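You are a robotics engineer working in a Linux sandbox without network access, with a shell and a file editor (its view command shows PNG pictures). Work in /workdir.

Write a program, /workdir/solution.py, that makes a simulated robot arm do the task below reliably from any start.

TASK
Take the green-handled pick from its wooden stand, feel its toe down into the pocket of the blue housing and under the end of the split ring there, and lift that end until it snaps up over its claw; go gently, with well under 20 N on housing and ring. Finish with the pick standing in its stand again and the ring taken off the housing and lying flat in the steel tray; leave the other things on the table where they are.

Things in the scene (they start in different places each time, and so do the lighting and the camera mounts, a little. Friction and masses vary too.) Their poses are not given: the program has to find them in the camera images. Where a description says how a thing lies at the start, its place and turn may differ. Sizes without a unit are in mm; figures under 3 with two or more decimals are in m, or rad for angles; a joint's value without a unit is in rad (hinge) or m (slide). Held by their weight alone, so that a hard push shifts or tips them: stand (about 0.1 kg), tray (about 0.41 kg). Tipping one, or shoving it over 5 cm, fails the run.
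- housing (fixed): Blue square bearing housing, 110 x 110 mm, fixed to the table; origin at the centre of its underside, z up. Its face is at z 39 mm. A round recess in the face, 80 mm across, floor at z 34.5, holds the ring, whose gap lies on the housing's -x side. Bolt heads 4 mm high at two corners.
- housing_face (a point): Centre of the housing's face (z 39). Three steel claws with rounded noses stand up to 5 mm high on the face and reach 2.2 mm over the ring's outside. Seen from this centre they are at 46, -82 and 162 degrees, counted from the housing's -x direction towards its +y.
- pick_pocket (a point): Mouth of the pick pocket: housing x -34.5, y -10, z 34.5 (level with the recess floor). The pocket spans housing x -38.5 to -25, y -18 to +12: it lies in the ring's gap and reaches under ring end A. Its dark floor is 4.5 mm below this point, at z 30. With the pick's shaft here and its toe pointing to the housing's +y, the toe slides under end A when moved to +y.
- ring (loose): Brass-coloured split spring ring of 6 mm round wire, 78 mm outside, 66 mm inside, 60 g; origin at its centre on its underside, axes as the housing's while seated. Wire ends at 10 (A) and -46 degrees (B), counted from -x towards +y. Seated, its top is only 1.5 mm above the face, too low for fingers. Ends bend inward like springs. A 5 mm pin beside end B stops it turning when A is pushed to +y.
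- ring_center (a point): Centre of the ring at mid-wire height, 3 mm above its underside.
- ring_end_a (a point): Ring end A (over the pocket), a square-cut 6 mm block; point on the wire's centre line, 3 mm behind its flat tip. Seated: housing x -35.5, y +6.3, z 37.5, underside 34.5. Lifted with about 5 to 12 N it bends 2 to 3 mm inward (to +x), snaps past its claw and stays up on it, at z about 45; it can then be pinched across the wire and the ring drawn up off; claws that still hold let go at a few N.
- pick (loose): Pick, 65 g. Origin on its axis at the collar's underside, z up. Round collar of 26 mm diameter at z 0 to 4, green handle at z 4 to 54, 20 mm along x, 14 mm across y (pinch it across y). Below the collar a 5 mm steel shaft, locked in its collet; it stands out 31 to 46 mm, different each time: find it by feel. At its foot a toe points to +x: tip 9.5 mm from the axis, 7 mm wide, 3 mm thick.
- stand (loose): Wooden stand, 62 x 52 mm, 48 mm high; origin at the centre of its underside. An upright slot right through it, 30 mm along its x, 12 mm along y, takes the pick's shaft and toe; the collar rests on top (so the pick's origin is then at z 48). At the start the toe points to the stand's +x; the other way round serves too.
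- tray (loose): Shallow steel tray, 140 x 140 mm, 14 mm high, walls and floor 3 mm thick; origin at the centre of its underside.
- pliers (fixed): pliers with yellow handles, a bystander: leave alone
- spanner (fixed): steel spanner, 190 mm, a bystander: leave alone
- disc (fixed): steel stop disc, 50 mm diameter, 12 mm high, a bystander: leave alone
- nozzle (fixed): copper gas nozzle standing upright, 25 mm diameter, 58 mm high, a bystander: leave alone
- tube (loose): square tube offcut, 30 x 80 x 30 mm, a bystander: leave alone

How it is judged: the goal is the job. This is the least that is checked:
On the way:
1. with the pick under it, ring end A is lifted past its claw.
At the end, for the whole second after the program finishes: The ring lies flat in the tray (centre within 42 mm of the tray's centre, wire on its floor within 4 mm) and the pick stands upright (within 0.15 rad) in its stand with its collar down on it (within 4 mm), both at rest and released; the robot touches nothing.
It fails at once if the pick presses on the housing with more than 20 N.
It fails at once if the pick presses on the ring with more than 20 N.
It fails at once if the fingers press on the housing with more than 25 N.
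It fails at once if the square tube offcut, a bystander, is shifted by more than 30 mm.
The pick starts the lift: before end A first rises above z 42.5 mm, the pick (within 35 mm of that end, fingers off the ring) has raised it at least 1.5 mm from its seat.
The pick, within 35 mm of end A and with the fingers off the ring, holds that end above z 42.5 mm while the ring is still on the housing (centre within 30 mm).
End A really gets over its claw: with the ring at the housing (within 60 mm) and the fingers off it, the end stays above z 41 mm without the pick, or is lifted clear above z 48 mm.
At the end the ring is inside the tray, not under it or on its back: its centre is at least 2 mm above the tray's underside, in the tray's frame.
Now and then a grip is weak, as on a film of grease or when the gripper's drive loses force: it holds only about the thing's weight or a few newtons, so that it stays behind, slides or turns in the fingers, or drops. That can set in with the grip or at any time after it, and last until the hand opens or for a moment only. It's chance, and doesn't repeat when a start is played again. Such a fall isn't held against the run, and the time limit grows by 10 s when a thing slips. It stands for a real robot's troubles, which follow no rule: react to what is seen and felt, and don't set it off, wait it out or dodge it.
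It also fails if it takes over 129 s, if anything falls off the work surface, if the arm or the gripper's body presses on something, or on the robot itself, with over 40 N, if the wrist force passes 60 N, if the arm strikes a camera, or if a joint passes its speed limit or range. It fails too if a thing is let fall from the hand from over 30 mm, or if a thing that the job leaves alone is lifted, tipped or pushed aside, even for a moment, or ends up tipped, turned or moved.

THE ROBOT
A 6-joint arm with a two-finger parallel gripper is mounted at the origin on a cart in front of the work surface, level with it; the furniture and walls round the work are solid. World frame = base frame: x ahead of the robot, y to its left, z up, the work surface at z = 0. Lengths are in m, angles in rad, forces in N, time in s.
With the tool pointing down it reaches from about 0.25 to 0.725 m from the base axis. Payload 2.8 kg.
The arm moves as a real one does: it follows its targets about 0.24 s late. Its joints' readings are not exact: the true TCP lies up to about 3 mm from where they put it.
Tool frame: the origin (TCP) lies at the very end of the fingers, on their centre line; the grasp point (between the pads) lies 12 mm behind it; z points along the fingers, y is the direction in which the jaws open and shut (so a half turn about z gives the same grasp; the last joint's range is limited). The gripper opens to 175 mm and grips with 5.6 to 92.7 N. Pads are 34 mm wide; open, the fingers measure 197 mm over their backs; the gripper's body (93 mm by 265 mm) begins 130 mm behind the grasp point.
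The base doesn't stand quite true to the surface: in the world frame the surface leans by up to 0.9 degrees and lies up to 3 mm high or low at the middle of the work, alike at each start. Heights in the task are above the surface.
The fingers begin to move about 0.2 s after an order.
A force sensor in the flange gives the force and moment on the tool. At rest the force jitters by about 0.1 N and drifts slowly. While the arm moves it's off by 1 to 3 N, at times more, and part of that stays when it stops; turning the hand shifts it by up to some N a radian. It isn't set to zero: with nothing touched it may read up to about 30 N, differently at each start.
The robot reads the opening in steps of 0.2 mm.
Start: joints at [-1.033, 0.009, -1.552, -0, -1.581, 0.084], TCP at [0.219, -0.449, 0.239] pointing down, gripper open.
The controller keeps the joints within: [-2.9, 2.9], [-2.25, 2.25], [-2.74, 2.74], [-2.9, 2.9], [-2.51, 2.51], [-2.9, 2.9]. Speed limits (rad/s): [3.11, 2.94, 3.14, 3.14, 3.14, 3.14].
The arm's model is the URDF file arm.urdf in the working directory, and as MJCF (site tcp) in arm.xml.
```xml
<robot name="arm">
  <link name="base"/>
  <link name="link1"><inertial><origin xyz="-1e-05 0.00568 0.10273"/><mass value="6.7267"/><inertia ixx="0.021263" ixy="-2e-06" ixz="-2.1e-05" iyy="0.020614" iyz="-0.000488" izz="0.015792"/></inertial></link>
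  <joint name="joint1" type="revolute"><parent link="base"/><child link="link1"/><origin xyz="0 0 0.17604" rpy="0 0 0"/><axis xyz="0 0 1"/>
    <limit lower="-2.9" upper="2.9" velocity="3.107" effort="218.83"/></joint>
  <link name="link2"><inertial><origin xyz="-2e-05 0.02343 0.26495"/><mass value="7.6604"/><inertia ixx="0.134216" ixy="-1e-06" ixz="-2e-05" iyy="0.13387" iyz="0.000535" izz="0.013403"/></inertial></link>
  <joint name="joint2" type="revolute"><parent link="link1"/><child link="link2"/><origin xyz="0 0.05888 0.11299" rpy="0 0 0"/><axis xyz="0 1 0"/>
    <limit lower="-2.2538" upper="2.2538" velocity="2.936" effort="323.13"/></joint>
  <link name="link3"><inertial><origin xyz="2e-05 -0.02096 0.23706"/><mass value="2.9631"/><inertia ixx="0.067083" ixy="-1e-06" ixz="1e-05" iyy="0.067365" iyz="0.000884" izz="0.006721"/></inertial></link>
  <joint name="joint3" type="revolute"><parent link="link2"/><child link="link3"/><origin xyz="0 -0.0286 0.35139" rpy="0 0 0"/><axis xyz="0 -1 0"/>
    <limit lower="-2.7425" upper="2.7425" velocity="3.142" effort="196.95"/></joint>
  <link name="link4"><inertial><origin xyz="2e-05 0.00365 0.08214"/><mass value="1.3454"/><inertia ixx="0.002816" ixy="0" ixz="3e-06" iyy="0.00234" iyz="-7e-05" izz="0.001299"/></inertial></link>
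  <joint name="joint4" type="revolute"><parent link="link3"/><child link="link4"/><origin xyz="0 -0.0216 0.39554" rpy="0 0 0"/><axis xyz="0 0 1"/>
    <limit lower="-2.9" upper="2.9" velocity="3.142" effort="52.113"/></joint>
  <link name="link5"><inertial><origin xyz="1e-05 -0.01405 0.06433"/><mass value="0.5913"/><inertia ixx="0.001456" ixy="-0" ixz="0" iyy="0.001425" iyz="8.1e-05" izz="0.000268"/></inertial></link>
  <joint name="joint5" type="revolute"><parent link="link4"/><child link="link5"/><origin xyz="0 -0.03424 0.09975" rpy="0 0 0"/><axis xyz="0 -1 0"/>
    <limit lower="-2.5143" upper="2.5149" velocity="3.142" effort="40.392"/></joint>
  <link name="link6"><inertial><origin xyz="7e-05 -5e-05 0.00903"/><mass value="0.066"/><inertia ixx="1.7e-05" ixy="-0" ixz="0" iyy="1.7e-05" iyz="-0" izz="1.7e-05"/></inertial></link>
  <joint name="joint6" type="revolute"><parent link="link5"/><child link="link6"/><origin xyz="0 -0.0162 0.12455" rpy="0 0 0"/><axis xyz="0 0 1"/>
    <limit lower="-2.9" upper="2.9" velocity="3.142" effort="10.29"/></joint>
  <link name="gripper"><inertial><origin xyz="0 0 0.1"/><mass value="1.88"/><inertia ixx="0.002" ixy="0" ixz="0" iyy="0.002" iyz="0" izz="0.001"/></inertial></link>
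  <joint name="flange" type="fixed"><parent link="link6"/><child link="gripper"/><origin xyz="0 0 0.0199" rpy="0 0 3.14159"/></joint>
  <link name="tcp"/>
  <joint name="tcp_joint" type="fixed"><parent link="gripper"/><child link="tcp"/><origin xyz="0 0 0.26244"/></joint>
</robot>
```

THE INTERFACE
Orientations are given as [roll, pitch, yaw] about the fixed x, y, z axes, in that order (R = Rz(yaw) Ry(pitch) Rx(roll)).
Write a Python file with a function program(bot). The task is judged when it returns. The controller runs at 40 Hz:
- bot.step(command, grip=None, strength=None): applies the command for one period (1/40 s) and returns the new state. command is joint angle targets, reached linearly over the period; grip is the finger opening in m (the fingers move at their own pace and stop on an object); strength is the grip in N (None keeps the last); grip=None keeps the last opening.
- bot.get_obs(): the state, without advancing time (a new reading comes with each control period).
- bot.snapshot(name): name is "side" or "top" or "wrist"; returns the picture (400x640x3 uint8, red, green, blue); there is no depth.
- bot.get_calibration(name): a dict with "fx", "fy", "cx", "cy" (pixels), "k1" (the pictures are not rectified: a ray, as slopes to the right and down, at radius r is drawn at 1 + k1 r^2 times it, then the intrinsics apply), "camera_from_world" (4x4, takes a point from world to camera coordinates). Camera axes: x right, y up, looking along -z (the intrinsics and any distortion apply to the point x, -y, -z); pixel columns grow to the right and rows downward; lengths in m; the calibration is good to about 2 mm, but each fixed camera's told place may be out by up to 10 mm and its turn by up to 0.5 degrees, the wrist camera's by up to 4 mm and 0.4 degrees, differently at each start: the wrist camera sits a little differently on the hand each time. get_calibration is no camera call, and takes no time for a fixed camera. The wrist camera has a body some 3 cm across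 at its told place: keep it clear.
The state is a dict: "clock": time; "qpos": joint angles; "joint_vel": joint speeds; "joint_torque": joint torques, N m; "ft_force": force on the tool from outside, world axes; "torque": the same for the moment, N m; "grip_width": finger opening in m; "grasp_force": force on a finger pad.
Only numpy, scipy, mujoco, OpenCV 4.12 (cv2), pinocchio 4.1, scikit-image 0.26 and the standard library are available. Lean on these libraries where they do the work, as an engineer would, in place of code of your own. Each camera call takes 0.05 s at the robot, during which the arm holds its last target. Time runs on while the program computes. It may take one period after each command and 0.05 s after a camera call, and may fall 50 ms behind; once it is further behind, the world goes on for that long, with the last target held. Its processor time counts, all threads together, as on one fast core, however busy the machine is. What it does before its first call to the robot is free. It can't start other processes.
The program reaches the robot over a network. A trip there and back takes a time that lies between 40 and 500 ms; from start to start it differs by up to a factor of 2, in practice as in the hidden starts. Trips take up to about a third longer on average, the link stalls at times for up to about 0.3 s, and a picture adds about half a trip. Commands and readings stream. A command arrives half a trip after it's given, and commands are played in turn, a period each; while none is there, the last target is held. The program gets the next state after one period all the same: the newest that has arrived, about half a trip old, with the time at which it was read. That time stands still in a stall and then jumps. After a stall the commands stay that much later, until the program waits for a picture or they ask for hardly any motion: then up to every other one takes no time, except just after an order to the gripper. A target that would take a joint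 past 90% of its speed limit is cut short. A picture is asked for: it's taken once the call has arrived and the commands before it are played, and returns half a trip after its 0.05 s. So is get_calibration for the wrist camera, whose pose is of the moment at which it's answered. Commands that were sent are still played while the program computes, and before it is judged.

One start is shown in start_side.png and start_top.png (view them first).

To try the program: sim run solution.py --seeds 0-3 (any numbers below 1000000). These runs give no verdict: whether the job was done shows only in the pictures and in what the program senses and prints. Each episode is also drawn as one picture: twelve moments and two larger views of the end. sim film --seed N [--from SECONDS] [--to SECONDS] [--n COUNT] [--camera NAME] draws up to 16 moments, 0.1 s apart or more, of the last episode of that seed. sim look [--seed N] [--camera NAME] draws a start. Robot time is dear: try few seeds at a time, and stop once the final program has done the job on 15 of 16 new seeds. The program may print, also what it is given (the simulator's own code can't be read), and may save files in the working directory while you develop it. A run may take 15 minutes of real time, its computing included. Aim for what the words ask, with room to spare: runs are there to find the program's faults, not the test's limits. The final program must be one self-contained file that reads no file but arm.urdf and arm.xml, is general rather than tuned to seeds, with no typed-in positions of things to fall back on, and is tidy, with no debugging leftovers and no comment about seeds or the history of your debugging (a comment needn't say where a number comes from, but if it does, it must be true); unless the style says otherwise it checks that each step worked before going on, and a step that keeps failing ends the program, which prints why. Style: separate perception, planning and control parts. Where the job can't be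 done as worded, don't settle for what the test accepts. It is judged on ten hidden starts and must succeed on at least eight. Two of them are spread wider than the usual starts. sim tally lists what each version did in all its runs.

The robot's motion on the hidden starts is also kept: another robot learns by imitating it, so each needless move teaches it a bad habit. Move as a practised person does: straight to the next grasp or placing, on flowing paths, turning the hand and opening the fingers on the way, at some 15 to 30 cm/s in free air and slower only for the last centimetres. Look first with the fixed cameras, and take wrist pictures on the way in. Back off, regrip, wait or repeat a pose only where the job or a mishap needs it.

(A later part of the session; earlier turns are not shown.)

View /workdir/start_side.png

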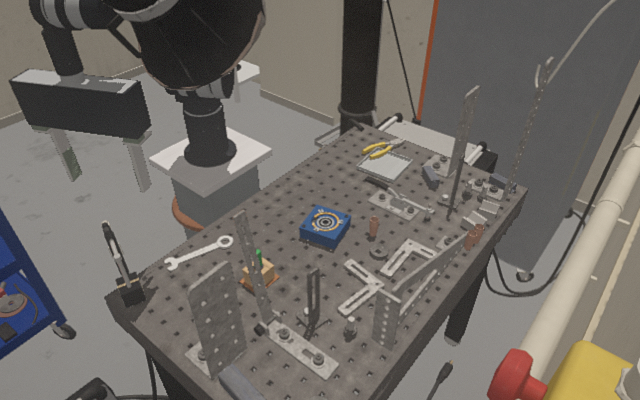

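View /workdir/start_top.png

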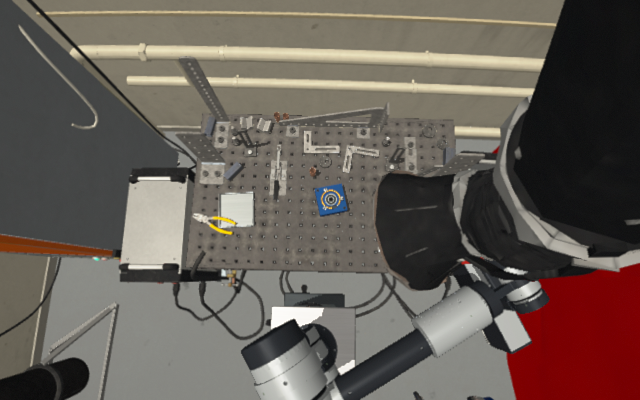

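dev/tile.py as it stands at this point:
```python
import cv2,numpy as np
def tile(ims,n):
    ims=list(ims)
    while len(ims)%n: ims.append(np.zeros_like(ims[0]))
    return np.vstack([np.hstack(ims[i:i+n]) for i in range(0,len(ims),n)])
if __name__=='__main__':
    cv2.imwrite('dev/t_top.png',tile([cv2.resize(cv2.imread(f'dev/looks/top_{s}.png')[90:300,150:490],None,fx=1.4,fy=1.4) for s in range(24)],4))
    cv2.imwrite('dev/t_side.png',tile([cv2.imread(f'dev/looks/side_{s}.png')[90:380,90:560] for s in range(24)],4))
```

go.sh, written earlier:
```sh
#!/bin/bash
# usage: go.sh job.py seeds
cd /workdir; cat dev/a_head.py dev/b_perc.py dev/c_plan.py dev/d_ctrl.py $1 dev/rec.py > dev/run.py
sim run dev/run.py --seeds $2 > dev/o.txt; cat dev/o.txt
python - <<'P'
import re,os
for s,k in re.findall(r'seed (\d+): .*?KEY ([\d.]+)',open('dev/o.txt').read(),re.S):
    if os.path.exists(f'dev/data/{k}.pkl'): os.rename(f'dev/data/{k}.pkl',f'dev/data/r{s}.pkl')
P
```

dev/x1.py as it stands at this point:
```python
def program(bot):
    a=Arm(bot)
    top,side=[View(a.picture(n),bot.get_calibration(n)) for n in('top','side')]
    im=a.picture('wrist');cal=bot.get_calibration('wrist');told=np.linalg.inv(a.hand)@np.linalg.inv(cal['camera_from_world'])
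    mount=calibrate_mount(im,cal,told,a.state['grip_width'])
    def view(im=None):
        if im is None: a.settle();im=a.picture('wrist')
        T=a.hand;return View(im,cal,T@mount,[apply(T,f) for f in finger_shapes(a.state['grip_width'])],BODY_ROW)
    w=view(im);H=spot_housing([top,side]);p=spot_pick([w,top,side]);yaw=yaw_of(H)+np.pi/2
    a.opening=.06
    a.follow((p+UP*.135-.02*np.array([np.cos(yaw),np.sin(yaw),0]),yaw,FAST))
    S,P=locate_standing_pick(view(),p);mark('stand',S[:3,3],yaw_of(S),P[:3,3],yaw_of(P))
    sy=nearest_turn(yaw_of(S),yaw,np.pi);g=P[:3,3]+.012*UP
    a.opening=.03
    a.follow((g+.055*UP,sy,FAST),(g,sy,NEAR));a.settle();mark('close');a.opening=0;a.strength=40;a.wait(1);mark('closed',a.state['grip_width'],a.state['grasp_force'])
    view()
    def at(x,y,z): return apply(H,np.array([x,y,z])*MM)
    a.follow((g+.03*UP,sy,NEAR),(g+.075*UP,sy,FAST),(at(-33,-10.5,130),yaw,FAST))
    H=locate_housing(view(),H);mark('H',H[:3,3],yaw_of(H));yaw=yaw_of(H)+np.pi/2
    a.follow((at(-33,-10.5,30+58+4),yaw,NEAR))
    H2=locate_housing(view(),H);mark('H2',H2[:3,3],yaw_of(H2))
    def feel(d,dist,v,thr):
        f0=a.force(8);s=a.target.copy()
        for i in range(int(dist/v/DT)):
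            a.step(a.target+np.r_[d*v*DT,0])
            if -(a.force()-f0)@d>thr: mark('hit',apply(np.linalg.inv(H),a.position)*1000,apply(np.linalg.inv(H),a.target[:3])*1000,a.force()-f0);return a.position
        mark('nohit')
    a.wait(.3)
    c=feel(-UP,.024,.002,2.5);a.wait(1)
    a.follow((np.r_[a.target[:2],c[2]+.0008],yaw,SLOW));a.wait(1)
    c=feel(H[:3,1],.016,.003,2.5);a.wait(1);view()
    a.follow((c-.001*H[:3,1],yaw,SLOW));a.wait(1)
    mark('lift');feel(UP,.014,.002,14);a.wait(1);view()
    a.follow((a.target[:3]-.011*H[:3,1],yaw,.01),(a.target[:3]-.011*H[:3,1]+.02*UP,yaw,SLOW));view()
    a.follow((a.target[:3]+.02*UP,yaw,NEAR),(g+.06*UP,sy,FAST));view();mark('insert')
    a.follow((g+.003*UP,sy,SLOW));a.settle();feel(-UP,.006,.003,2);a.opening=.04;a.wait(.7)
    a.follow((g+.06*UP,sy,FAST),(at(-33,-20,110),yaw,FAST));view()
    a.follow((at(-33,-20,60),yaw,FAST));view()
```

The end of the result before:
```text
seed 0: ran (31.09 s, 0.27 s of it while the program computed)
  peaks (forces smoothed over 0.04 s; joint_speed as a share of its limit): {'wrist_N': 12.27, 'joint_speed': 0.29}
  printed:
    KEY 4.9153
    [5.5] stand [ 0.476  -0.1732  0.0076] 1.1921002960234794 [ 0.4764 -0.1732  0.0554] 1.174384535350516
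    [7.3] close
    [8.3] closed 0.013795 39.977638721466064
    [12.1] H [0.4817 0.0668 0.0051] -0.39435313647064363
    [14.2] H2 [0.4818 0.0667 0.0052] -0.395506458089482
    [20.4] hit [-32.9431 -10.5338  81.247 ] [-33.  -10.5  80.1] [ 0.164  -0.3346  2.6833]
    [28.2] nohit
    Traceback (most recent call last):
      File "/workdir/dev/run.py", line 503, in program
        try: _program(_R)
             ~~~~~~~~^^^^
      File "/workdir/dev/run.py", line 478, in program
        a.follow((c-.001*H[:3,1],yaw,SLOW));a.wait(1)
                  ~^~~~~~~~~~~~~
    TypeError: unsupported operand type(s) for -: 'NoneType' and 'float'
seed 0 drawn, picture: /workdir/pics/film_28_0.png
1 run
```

```bash
cd /workdir; python dev/plot.py 0 14 29; cat > dev/pics.py <<'E'
import pickle,sys,numpy as np,cv2
from tile import tile
o=[];r=int(sys.argv[2]) if len(sys.argv)>2 else 70
for s in sys.argv[1].split(','):
  log,pics,cal,marks=pickle.load(open(f'dev/data/r{s}.pkl','rb'))
  for n,im,ob in pics[3:]:
    if n!='wrist':continue
    c=cv2.resize(np.ascontiguousarray(im[270-2*r:270,315-r:315+r,::-1]),(630,630),interpolation=cv2.INTER_CUBIC);cv2.putText(c,f"{s} {ob['clock']:.1f}",(5,20),0,.7,(0,0,255),2);o.append(c)
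if len(sys.argv)>3:o=[o[int(i)] for i in sys.argv[3].split(',')]
cv2.imwrite('dev/v2.png',tile(o,3))
E
python dev/pics.py 0
```

View /workdir/dev/v.png

View /workdir/dev/v2.png

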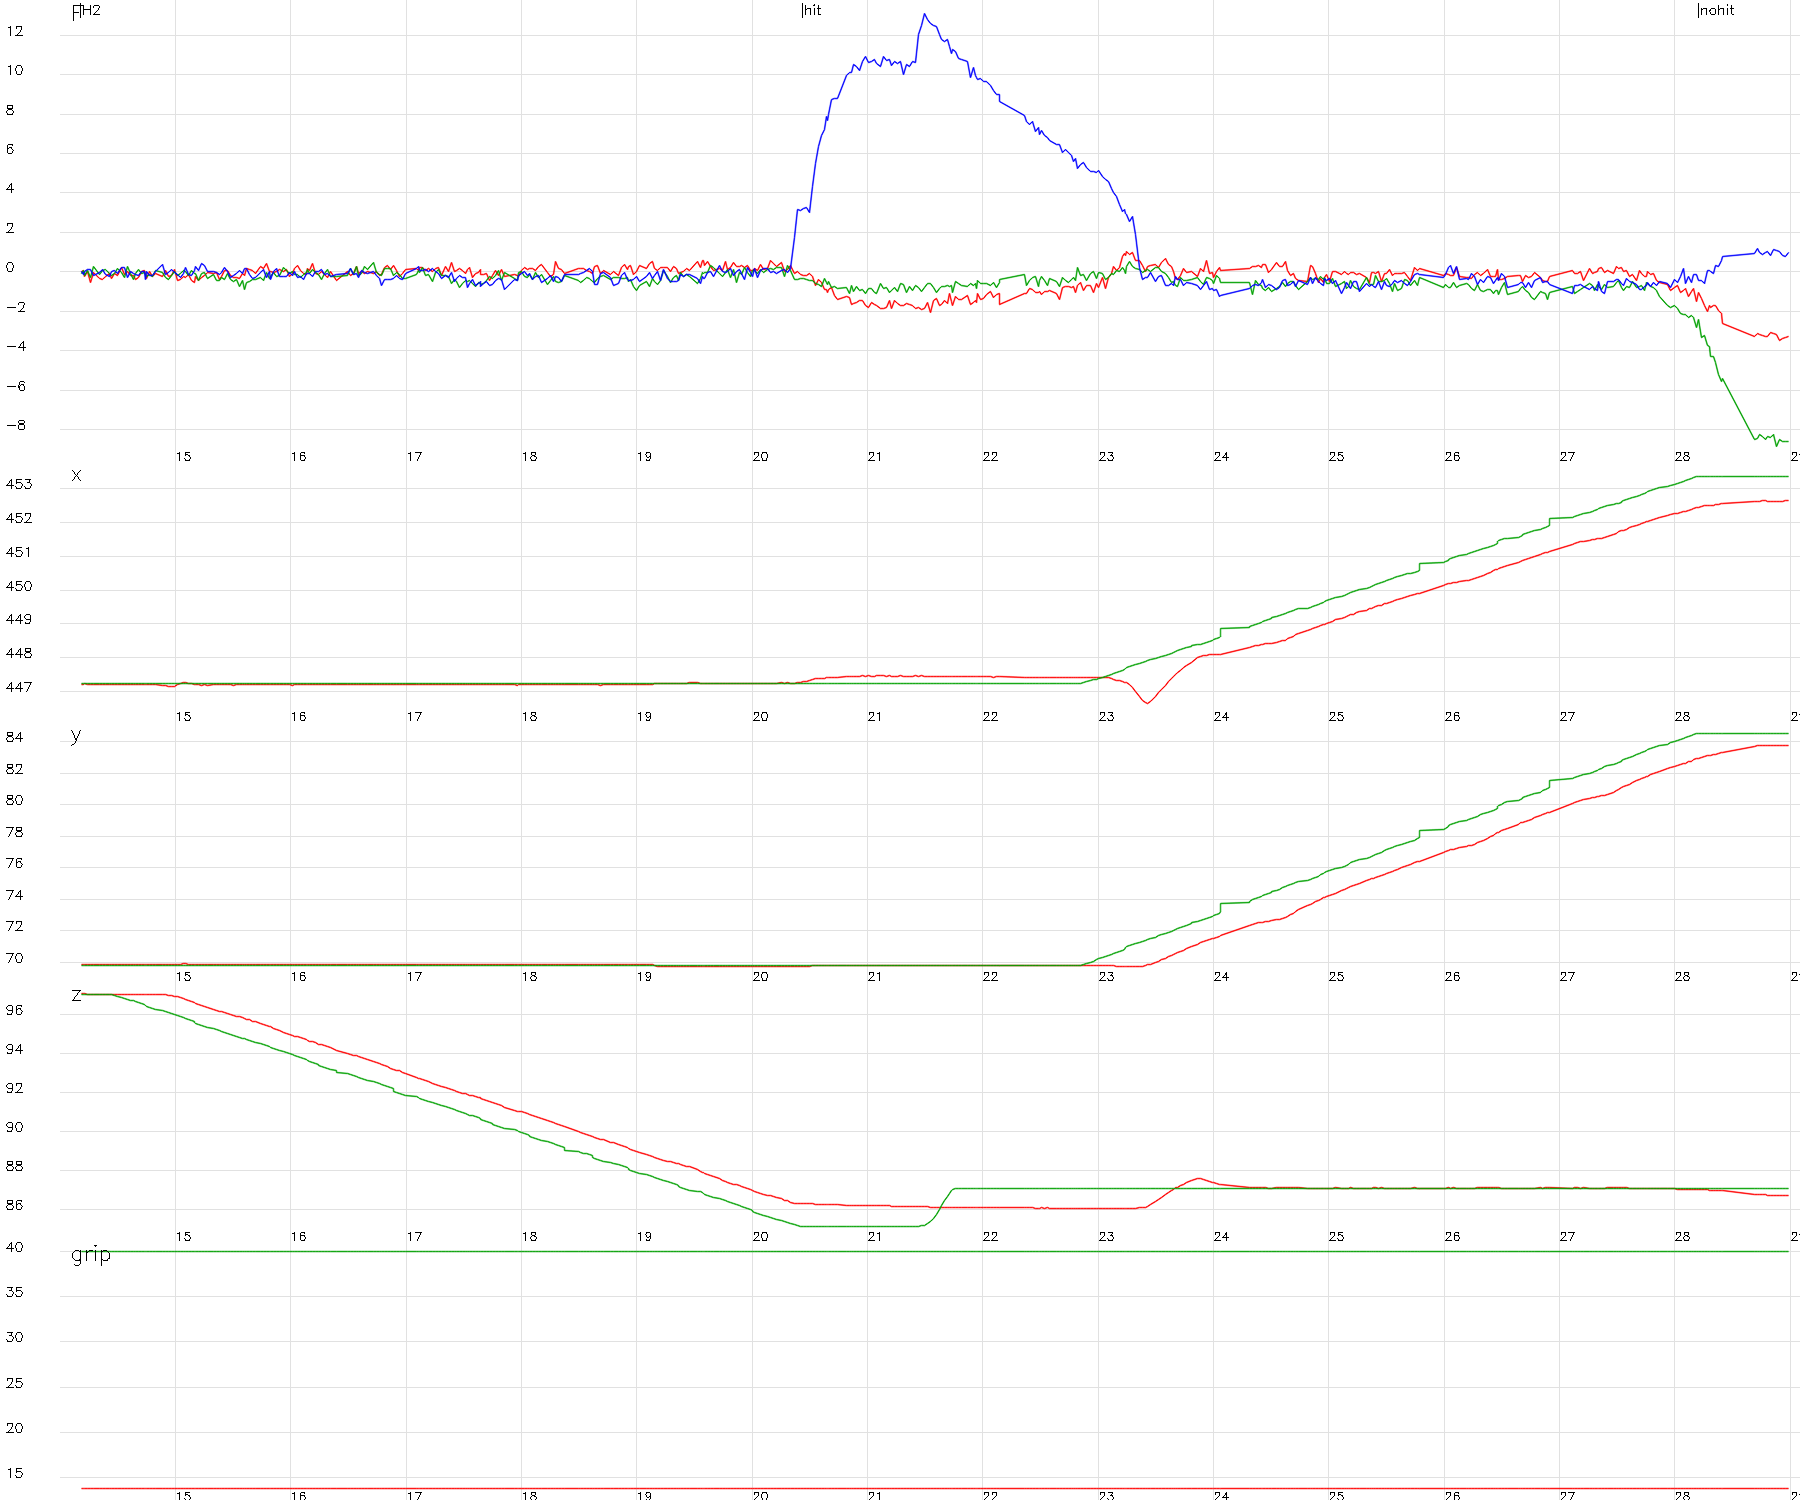

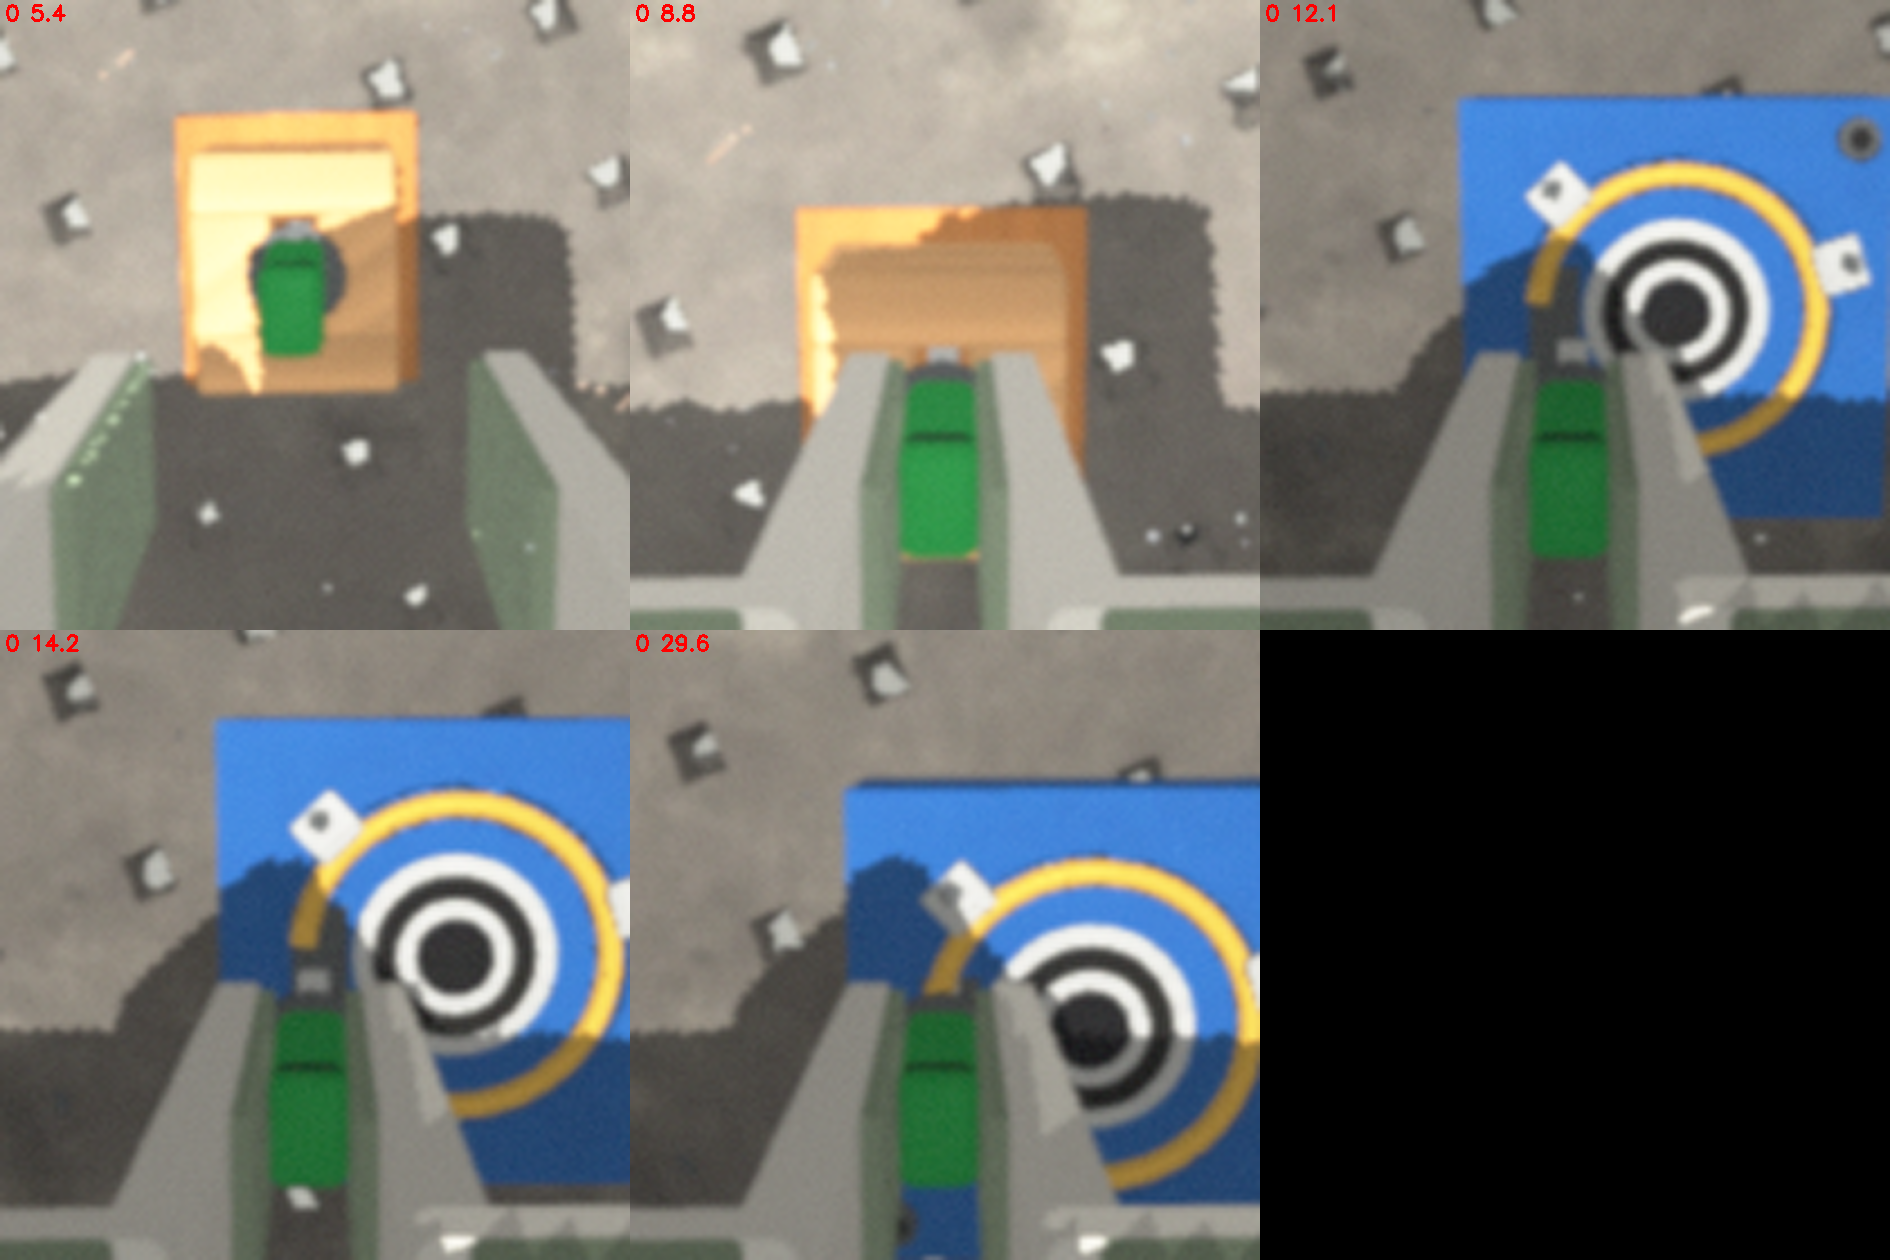

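```bash
cd /workdir; python - <<'E'
s=open('dev/x1.py').read()
i=s.index("    a.follow((at(-33,-10.5,30+58+4)")
s=s[:i]+'''    def rel(p): return apply(np.linalg.inv(H),p)*1000
    def feel(d,dist,v,thr,lead=.001,f0=None):
        f0=a.force(8) if f0 is None else f0;s=a.target.copy();u=0
        for i in range(800):
            m=(a.position-s[:3])@d;u=max(u,min(u+v*DT,m+lead,dist))
            a.step(s+np.r_[d*u,0])
            if -(a.force(2)-f0)@d>thr: mark('hit',rel(a.position),rel(a.target[:3]),a.force()-f0);return a.position
            if m>dist-.0003:break
        mark('nohit',rel(a.position));return a.position
    a.follow((at(-33.5,-9.5,30+54),yaw,NEAR));a.settle()
    c=feel(-UP,.024,.003,1.5);f0=np.mean(a.forces[-20:-8],0)
    xy=a.target[:2].copy()
    for i in range(6): a.step(np.r_[xy,c[2]+.002,yaw])
    a.step(np.r_[xy,c[2]+.0006,yaw])
    c=feel(H[:3,1],.0095,.004,4,.0015,f0);view()
    mark('lift');feel(UP,.013,.004,14,.002,f0);a.wait(.5);view()
    a.follow((a.target[:3]-.011*H[:3,1],yaw,.01),(a.target[:3]-.011*H[:3,1]+.02*UP,yaw,SLOW));view()
    a.follow((a.target[:3]+.02*UP,yaw,NEAR),(g+.06*UP,sy,FAST));view();mark('insert')
    a.follow((g+.003*UP,sy,SLOW));a.settle();feel(-UP,.006,.003,1.5);mark('g',rel(g));a.opening=.04;a.wait(.7)
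    a.follow((g+.06*UP,sy,FAST),(at(-33,-25,110),yaw,FAST));view()
    a.follow((at(-33,-25,60),yaw,FAST));view();a.opening=0.0
    a.follow((at(-48,-5,60),yaw,FAST),(at(-52,-10,50),yaw,FAST));a.settle();feel(-UP,.022,.003,1.5);a.follow((at(-52,-10,60),yaw,FAST))
'''
open('dev/x1.py','w').write(s)
E
dev/go.sh dev/x1.py 0; python dev/plot.py 0 13 32; python dev/pics.py 0
```

View /workdir/dev/v.png

View /workdir/dev/v2.png

```text
seed 0: ran (60.88 s, 0.23 s of it while the program computed)
  peaks (forces smoothed over 0.04 s; joint_speed as a share of its limit): {'wrist_N': 11.63, 'joint_speed': 0.29}
  printed:
    KEY 4.9153
    [5.2] stand [ 0.4761 -0.1732  0.0074] 1.1917459803202268 [ 0.4765 -0.1732  0.0553] 1.1800636716548079
    [7.1] close
    [8.1] closed 0.013795 39.99714195728302
    [12.0] H [0.4818 0.0668 0.0051] -0.3946944010284471
    [15.6] hit [-33.5006  -9.4927  81.1109] [-33.5     -9.5     80.1234] [ 0.0052 -0.4224  1.0656]
    [24.0] nohit [-33.8952  -0.2181  80.7373]
    [24.8] lift
    [29.8] nohit [-33.5491   0.0999  94.492 ]
    [37.2] insert
    [42.5] hit [  87.3406 -223.5238   62.2412] [  87.3424 -223.5327   61.2484] [-0.0464  0.0345  1.5291]
    [42.5] g [  87.3424 -223.5327   62.2221]
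    [58.8] hit [-51.9179 -10.0778  34.6905] [-52.     -10.      33.6994] [-0.5049  0.5889  1.6251]
seed 0 drawn, picture: /workdir/pics/film_29_0.png
1 run
```

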